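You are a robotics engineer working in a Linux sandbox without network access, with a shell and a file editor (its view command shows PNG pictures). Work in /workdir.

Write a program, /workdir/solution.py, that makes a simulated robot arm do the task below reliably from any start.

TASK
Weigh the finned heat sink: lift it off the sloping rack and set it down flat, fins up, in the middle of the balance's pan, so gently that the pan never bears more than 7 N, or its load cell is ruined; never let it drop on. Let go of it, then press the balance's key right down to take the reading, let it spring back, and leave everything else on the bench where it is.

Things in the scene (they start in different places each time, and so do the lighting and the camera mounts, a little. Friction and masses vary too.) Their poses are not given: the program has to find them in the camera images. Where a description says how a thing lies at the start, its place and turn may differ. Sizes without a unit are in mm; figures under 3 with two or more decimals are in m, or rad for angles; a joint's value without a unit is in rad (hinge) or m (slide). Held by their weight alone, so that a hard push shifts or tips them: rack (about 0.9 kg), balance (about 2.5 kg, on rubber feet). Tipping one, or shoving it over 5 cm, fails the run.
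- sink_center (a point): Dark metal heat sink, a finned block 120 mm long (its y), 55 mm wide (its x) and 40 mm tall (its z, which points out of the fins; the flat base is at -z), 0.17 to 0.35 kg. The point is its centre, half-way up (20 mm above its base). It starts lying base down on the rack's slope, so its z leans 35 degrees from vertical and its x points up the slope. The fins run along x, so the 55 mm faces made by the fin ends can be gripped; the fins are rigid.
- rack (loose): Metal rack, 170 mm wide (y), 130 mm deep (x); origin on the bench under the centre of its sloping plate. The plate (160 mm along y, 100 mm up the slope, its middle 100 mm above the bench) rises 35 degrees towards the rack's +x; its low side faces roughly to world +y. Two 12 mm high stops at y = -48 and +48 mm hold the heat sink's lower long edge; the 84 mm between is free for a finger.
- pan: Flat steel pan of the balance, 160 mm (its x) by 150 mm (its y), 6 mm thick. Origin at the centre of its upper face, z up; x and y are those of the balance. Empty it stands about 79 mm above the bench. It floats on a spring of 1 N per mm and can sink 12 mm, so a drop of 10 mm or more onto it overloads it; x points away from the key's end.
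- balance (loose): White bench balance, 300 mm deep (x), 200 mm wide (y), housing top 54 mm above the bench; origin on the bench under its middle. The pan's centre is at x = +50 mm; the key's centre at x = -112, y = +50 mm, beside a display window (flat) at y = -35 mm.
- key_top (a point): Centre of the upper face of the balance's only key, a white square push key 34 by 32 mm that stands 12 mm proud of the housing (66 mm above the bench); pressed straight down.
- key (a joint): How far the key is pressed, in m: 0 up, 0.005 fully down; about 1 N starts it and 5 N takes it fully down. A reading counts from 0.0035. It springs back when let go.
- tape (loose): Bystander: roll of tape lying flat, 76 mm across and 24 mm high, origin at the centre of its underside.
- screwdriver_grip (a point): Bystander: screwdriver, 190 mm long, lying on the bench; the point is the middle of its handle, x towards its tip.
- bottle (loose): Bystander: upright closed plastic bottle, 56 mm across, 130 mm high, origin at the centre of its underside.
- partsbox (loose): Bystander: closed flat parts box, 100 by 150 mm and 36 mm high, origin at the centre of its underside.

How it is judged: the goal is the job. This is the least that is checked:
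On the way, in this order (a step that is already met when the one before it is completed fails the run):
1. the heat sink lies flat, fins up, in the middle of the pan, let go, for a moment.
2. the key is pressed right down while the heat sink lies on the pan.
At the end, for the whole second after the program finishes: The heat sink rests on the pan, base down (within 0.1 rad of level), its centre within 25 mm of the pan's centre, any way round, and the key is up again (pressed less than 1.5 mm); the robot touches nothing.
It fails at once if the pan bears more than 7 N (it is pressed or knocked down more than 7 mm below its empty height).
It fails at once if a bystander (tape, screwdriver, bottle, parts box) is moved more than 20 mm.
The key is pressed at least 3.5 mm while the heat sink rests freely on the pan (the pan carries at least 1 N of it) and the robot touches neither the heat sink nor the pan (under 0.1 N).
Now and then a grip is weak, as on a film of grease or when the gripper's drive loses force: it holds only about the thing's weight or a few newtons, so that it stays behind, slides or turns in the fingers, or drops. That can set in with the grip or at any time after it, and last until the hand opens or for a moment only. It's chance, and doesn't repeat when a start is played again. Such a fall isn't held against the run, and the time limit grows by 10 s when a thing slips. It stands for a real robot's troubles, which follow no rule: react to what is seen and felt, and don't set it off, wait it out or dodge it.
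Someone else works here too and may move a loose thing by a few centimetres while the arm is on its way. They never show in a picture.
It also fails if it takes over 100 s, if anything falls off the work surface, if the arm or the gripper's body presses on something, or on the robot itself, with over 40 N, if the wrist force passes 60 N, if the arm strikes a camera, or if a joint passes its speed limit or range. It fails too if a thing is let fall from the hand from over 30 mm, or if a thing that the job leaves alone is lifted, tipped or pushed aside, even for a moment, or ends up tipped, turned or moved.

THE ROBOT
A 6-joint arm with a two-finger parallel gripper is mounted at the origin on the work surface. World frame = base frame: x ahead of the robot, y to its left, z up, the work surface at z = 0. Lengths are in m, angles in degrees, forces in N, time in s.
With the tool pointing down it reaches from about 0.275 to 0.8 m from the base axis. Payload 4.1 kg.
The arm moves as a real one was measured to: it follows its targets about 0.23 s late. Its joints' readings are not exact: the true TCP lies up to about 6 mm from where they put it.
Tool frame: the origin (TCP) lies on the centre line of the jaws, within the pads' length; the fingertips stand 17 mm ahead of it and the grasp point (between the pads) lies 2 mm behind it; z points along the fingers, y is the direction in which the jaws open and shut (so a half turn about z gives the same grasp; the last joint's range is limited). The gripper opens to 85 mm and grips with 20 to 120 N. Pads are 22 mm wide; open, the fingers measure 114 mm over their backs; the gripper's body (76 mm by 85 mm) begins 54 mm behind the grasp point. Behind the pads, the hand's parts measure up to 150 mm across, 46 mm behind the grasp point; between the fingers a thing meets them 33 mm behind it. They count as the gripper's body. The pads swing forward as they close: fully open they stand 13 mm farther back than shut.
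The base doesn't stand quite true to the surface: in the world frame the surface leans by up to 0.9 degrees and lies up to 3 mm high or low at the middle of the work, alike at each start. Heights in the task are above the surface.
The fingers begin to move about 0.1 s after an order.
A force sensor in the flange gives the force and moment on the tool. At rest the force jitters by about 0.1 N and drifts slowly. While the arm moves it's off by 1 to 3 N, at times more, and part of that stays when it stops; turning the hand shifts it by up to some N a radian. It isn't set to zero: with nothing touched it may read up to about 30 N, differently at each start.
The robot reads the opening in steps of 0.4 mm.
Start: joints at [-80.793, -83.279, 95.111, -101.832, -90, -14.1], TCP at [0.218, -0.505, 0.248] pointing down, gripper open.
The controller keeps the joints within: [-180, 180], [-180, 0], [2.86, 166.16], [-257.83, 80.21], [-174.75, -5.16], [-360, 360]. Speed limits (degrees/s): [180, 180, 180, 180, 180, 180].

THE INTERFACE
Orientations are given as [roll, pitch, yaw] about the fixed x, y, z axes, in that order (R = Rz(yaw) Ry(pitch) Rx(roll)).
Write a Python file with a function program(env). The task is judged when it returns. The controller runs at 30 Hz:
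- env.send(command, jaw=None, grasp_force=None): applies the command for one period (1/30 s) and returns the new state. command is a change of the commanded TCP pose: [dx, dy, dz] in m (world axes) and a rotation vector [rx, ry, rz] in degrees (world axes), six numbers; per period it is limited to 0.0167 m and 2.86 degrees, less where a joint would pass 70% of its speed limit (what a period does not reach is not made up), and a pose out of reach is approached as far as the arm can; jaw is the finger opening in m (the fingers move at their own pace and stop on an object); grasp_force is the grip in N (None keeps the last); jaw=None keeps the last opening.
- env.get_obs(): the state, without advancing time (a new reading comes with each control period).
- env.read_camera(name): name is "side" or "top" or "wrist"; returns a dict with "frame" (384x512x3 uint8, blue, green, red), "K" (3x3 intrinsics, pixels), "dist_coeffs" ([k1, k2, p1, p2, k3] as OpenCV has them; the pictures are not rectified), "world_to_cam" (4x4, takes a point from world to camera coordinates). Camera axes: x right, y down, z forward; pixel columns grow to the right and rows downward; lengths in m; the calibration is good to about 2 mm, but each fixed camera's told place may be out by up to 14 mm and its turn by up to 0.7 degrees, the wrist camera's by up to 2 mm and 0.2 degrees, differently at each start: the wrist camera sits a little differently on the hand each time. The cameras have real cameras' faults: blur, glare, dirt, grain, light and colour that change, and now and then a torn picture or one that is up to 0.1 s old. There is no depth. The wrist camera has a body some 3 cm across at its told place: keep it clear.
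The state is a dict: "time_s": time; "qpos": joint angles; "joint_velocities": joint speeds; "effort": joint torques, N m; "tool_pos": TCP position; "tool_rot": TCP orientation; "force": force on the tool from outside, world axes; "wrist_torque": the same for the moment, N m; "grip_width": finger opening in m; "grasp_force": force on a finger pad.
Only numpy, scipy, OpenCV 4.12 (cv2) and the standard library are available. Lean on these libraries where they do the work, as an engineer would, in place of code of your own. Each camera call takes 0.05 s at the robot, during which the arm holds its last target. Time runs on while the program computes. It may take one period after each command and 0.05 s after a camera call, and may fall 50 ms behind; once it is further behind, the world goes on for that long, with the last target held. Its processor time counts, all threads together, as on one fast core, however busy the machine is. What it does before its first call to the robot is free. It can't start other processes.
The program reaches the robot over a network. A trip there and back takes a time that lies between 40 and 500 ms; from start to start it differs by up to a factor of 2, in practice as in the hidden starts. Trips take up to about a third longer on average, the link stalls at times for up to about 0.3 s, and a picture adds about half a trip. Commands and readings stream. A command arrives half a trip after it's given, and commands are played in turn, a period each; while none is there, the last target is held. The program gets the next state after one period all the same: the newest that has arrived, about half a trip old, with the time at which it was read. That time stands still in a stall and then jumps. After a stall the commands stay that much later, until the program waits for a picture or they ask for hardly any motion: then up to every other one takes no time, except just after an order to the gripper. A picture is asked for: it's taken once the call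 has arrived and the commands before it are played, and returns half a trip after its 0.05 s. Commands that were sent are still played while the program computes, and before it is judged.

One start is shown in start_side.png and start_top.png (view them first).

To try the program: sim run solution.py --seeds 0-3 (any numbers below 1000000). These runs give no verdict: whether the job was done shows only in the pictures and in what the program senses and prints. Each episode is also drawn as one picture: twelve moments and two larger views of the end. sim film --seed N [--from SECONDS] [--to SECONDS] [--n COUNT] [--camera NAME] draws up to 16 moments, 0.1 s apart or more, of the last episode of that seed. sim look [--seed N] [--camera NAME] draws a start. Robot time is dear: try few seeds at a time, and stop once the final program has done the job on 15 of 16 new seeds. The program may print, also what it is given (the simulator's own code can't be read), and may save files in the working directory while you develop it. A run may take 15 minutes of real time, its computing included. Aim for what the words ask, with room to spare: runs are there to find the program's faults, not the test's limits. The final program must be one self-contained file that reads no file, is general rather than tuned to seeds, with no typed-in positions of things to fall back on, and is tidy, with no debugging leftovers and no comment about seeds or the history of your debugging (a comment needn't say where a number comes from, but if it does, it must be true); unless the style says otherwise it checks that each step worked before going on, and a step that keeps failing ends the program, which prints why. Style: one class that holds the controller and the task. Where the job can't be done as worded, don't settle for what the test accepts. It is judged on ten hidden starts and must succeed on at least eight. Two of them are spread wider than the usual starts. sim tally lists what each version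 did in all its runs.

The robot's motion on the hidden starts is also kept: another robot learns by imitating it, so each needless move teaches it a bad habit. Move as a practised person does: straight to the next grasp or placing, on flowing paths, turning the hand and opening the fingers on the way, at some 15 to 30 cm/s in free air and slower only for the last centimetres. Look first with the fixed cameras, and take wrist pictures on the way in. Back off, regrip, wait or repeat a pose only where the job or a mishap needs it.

View /workdir/start_side.png

View /workdir/start_top.png

```bash
cd /workdir; ls -la; sim --help; sim run --help; sim look --help; sim film --help; nproc; python3 -V; python3 -c "import matplotlib"
```

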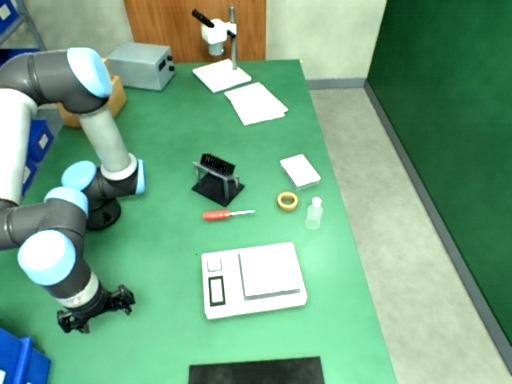

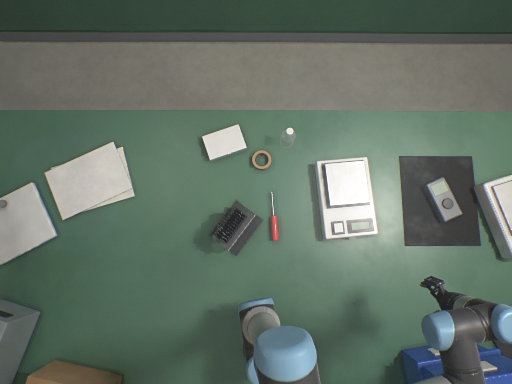

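```text
total 452
drwxr-xr-x  3 agent agent   4096 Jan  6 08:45 .
drwxr-xr-x 23 root  root    4096 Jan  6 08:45 ..
drwxr-xr-x  2 agent agent   4096 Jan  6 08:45 pics
-rw-r--r--  1 agent agent 233362 Jan  1  1970 start_side.png
-rw-r--r--  1 agent agent 215997 Jan  1  1970 start_top.png
usage: sim [-h] {run,look,film,tally} ...

positional arguments:
  {run,look,film,tally}

options:
  -h, --help            show this help message and exit
usage: sim run [-h] [--seeds SEEDS] [--film] program

positional arguments:
  program

options:
  -h, --help     show this help message and exit
  --seeds SEEDS
  --film
usage: sim look [-h] [--seed SEED] [--camera CAMERA]

options:
  -h, --help       show this help message and exit
  --seed SEED
  --camera CAMERA
usage: sim film [-h] [--seed SEED] [--from START] [--to STOP] [--n N]
                [--camera CAMERA]

options:
  -h, --help       show this help message and exit
  --seed SEED
  --from START
  --to STOP
  --n N
  --camera CAMERA
4
Python 3.13.15
Traceback (most recent call last):
  File "<string>", line 1, in <module>
    import matplotlib
ModuleNotFoundError: No module named 'matplotlib'
```

```bash
cd /workdir; for s in 0 1 2; do sim look --seed $s; done; sim look --seed 0 --camera wrist; ls -la . pics; sim tally; python3 -c "import cv2,scipy,numpy;print(cv2.__version__,scipy.__version__,numpy.__version__)"
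```

```text
picture: /workdir/pics/look_1.png
picture: /workdir/pics/look_2.png
picture: /workdir/pics/look_3.png
picture: /workdir/pics/look_4.png
.:
total 452
drwxr-xr-x  3 agent agent   4096 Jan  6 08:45 .
drwxr-xr-x 23 root  root    4096 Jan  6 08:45 ..
drwxr-xr-x  2 agent agent   4096 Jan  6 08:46 pics
-rw-r--r--  1 agent agent 233362 Jan  1  1970 start_side.png
-rw-r--r--  1 agent agent 215997 Jan  1  1970 start_top.png

pics:
total 972
drwxr-xr-x 2 agent agent   4096 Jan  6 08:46 .
drwxr-xr-x 3 agent agent   4096 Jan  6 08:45 ..
-rw-r--r-- 1 agent agent 221798 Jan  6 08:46 look_1.png
-rw-r--r-- 1 agent agent 226172 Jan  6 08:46 look_2.png
-rw-r--r-- 1 agent agent 214411 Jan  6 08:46 look_3.png
-rw-r--r-- 1 agent agent 315272 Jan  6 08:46 look_4.png
no runs yet
4.12.0 1.16.1 2.3.5
```

View /workdir/pics/look_1.png

View /workdir/pics/look_4.png

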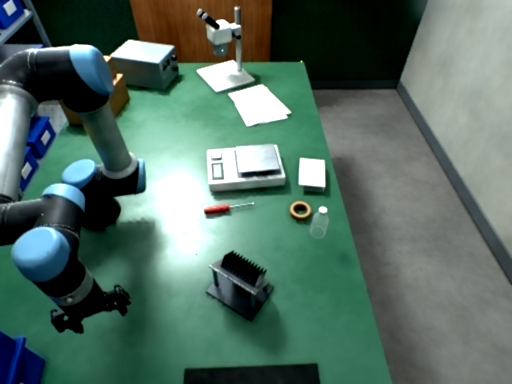

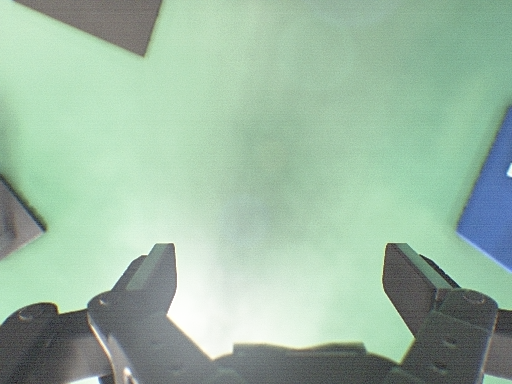

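```bash
cd /workdir; mkdir -p data; cat > cap.py <<'E'
import numpy as np, pickle, time, os
def program(env):
    o=env.get_obs()
    d={'obs':o}
    for n in ('top','side','wrist'):
        d[n]=env.read_camera(n)
        print(n, env.get_obs()['time_s'])
    d['top2']=env.read_camera('top');d['side2']=env.read_camera('side')
    k=len(os.listdir('data'))
    pickle.dump(d,open('data/cap_%d.pkl'%time.time_ns(),'wb'))
    if k==0:
        np.set_printoptions(precision=4,suppress=True)
        print(o)
        for n in ('top','side','wrist'): print({k:v for k,v in d[n].items() if k!='frame'}, np.linalg.inv(d[n]['world_to_cam']))
E
time sim run cap.py --seeds 0-7; ls data pics
```

```text
seed 0: ran (4.98 s)
  peaks (forces smoothed over 0.04 s; joint_speed as a share of its limit): {'wrist_N': 0.03, 'joint_speed': 0.0}
  printed:
    top 0.5083
    side 1.2583
    wrist 2.0167
seed 1: ran (4.03 s)
  peaks (forces smoothed over 0.04 s; joint_speed as a share of its limit): {'wrist_N': 0.03, 'joint_speed': 0.0}
  printed:
    top 0.375
    side 0.9417
    wrist 1.4667
    {'time_s': 0.0, 'qpos': array([ -80.7925,  -83.2787,   95.1115, -101.8322,  -90.0002,  -14.1003]), 'joint_velocities': array([-0.0159,  0.0165, -0.0732, -0.0046,  0.1141,  0.0684]), 'effort': array([  0.2662, -28.2373, -22.608 ,  -2.508 ,   0.0304,   0.0128]), 'tool_pos': array([ 0.2176, -0.5051,  0.2483]), 'tool_rot': array([179.9999,   0.0005, -66.6923]), 'force': array([ 0.7971, -5.8763, -2.5626]), 'wrist_torque': array([0.0197, 0.0062, 0.0054]), 'grasp_force': 0.0, 'grip_width': 0.08532000000000001}
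    {'K': array([[313.928,   0.   , 257.972],
           [  0.   , 313.528, 191.516],
           [  0.   ,   0.   ,   1.   ]]), 'dist_coeffs': array([-0.0541,  0.0611, -0.001 , -0.0001, -0.0206]), 'world_to_cam': array([[-0.0197, -0.9998, -0.0058,  0.038 ],
           [-0.9881,  0.0204, -0.1526,  0.5788],
           [ 0.1526,  0.0028, -0.9883,  1.1662],
           [ 0.    ,  0.    ,  0.    ,  1.    ]])} [[-0.0197 -0.9881  0.1526  0.3946]
     [-0.9998  0.0204  0.0028  0.0229]
     [-0.0058 -0.1526 -0.9883  1.2411]
     [ 0.      0.      0.      1.    ]]
    {'K': array([[340.704,   0.   , 255.5  ],
           [  0.   , 340.704, 191.5  ],
           [  0.   ,   0.   ,   1.   ]]), 'dist_coeffs': array([-0.05,  0.06,  0.  ,  0.  ,  0.  ]), 'world_to_cam': array([[ 0.9972, -0.0687, -0.029 , -0.5764],
           [-0.0708, -0.7489, -0.6589,  0.1077],
           [ 0.0236,  0.6591, -0.7517,  1.2742],
           [ 0.    ,  0.    ,  0.    ,  1.    ]])} [[ 0.9972 -0.0708  0.0236  0.5524]
     [-0.0687 -0.7489  0.6591 -0.7988]
     [-0.029  -0.6589 -0.7517  1.012 ]
     [ 0.      0.      0.      1.    ]]
    {'K': array([[347.   ,   0.   , 255.556],
           [  0.   , 346.504, 187.796],
           [  0.   ,   0.   ,   1.   ]]), 'dist_coeffs': array([-0.0549,  0.062 ,  0.0002, -0.    , -0.021 ]), 'world_to_cam': array([[-0.9183, -0.3959,  0.0006,  0.0092],
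           [-0.3821,  0.8868,  0.2601,  0.4968],
           [-0.1035,  0.2386, -0.9656,  0.5228],
           [ 0.    ,  0.    ,  0.    ,  1.    ]])} [[-0.9183 -0.3821 -0.1035  0.2524]
     [-0.3959  0.8868  0.2386 -0.5616]
     [ 0.0006  0.2601 -0.9656  0.3756]
     [ 0.      0.      0.      1.    ]]
seed 2: ran (4.89 s)
  peaks (forces smoothed over 0.04 s; joint_speed as a share of its limit): {'wrist_N': 0.03, 'joint_speed': 0.0}
  printed:
    top 0.475
    side 1.1833
    wrist 1.8833
seed 3: ran (4.18 s)
  peaks (forces smoothed over 0.04 s; joint_speed as a share of its limit): {'wrist_N': 0.03, 'joint_speed': 0.0}
  printed:
    top 0.425
    side 0.9833
    wrist 1.5167
seed 4: ran (3.7 s)
  peaks (forces smoothed over 0.04 s; joint_speed as a share of its limit): {'wrist_N': 0.03, 'joint_speed': 0.0}
  printed:
    top 0.3083
    side 0.85
    wrist 1.275
seed 5: ran (4.77 s)
  peaks (forces smoothed over 0.04 s; joint_speed as a share of its limit): {'wrist_N': 0.03, 'joint_speed': 0.0}
  printed:
    top 0.5333
    side 1.225
    wrist 1.8917
seed 6: ran (4.42 s)
  peaks (forces smoothed over 0.04 s; joint_speed as a share of its limit): {'wrist_N': 0.03, 'joint_speed': 0.0}
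  printed:
    top 0.3917
    side 0.95
    wrist 1.6833
seed 7: ran (5.07 s)
  peaks (forces smoothed over 0.04 s; joint_speed as a share of its limit): {'wrist_N': 0.03, 'joint_speed': 0.0}
  printed:
    top 0.6417
    side 1.275
    wrist 2.0833
8 run
data:
cap_1799225259951398412.pkl
cap_1799225260093168210.pkl
cap_1799225260203149504.pkl
cap_1799225260932057746.pkl
cap_1799225269317100726.pkl
cap_1799225270193446316.pkl
cap_1799225271029048304.pkl
cap_1799225272333532619.pkl

pics:
look_1.png
look_2.png
look_3.png
look_4.png

real	0m23.108s
user	0m0.039s
sys	0m0.019s
```

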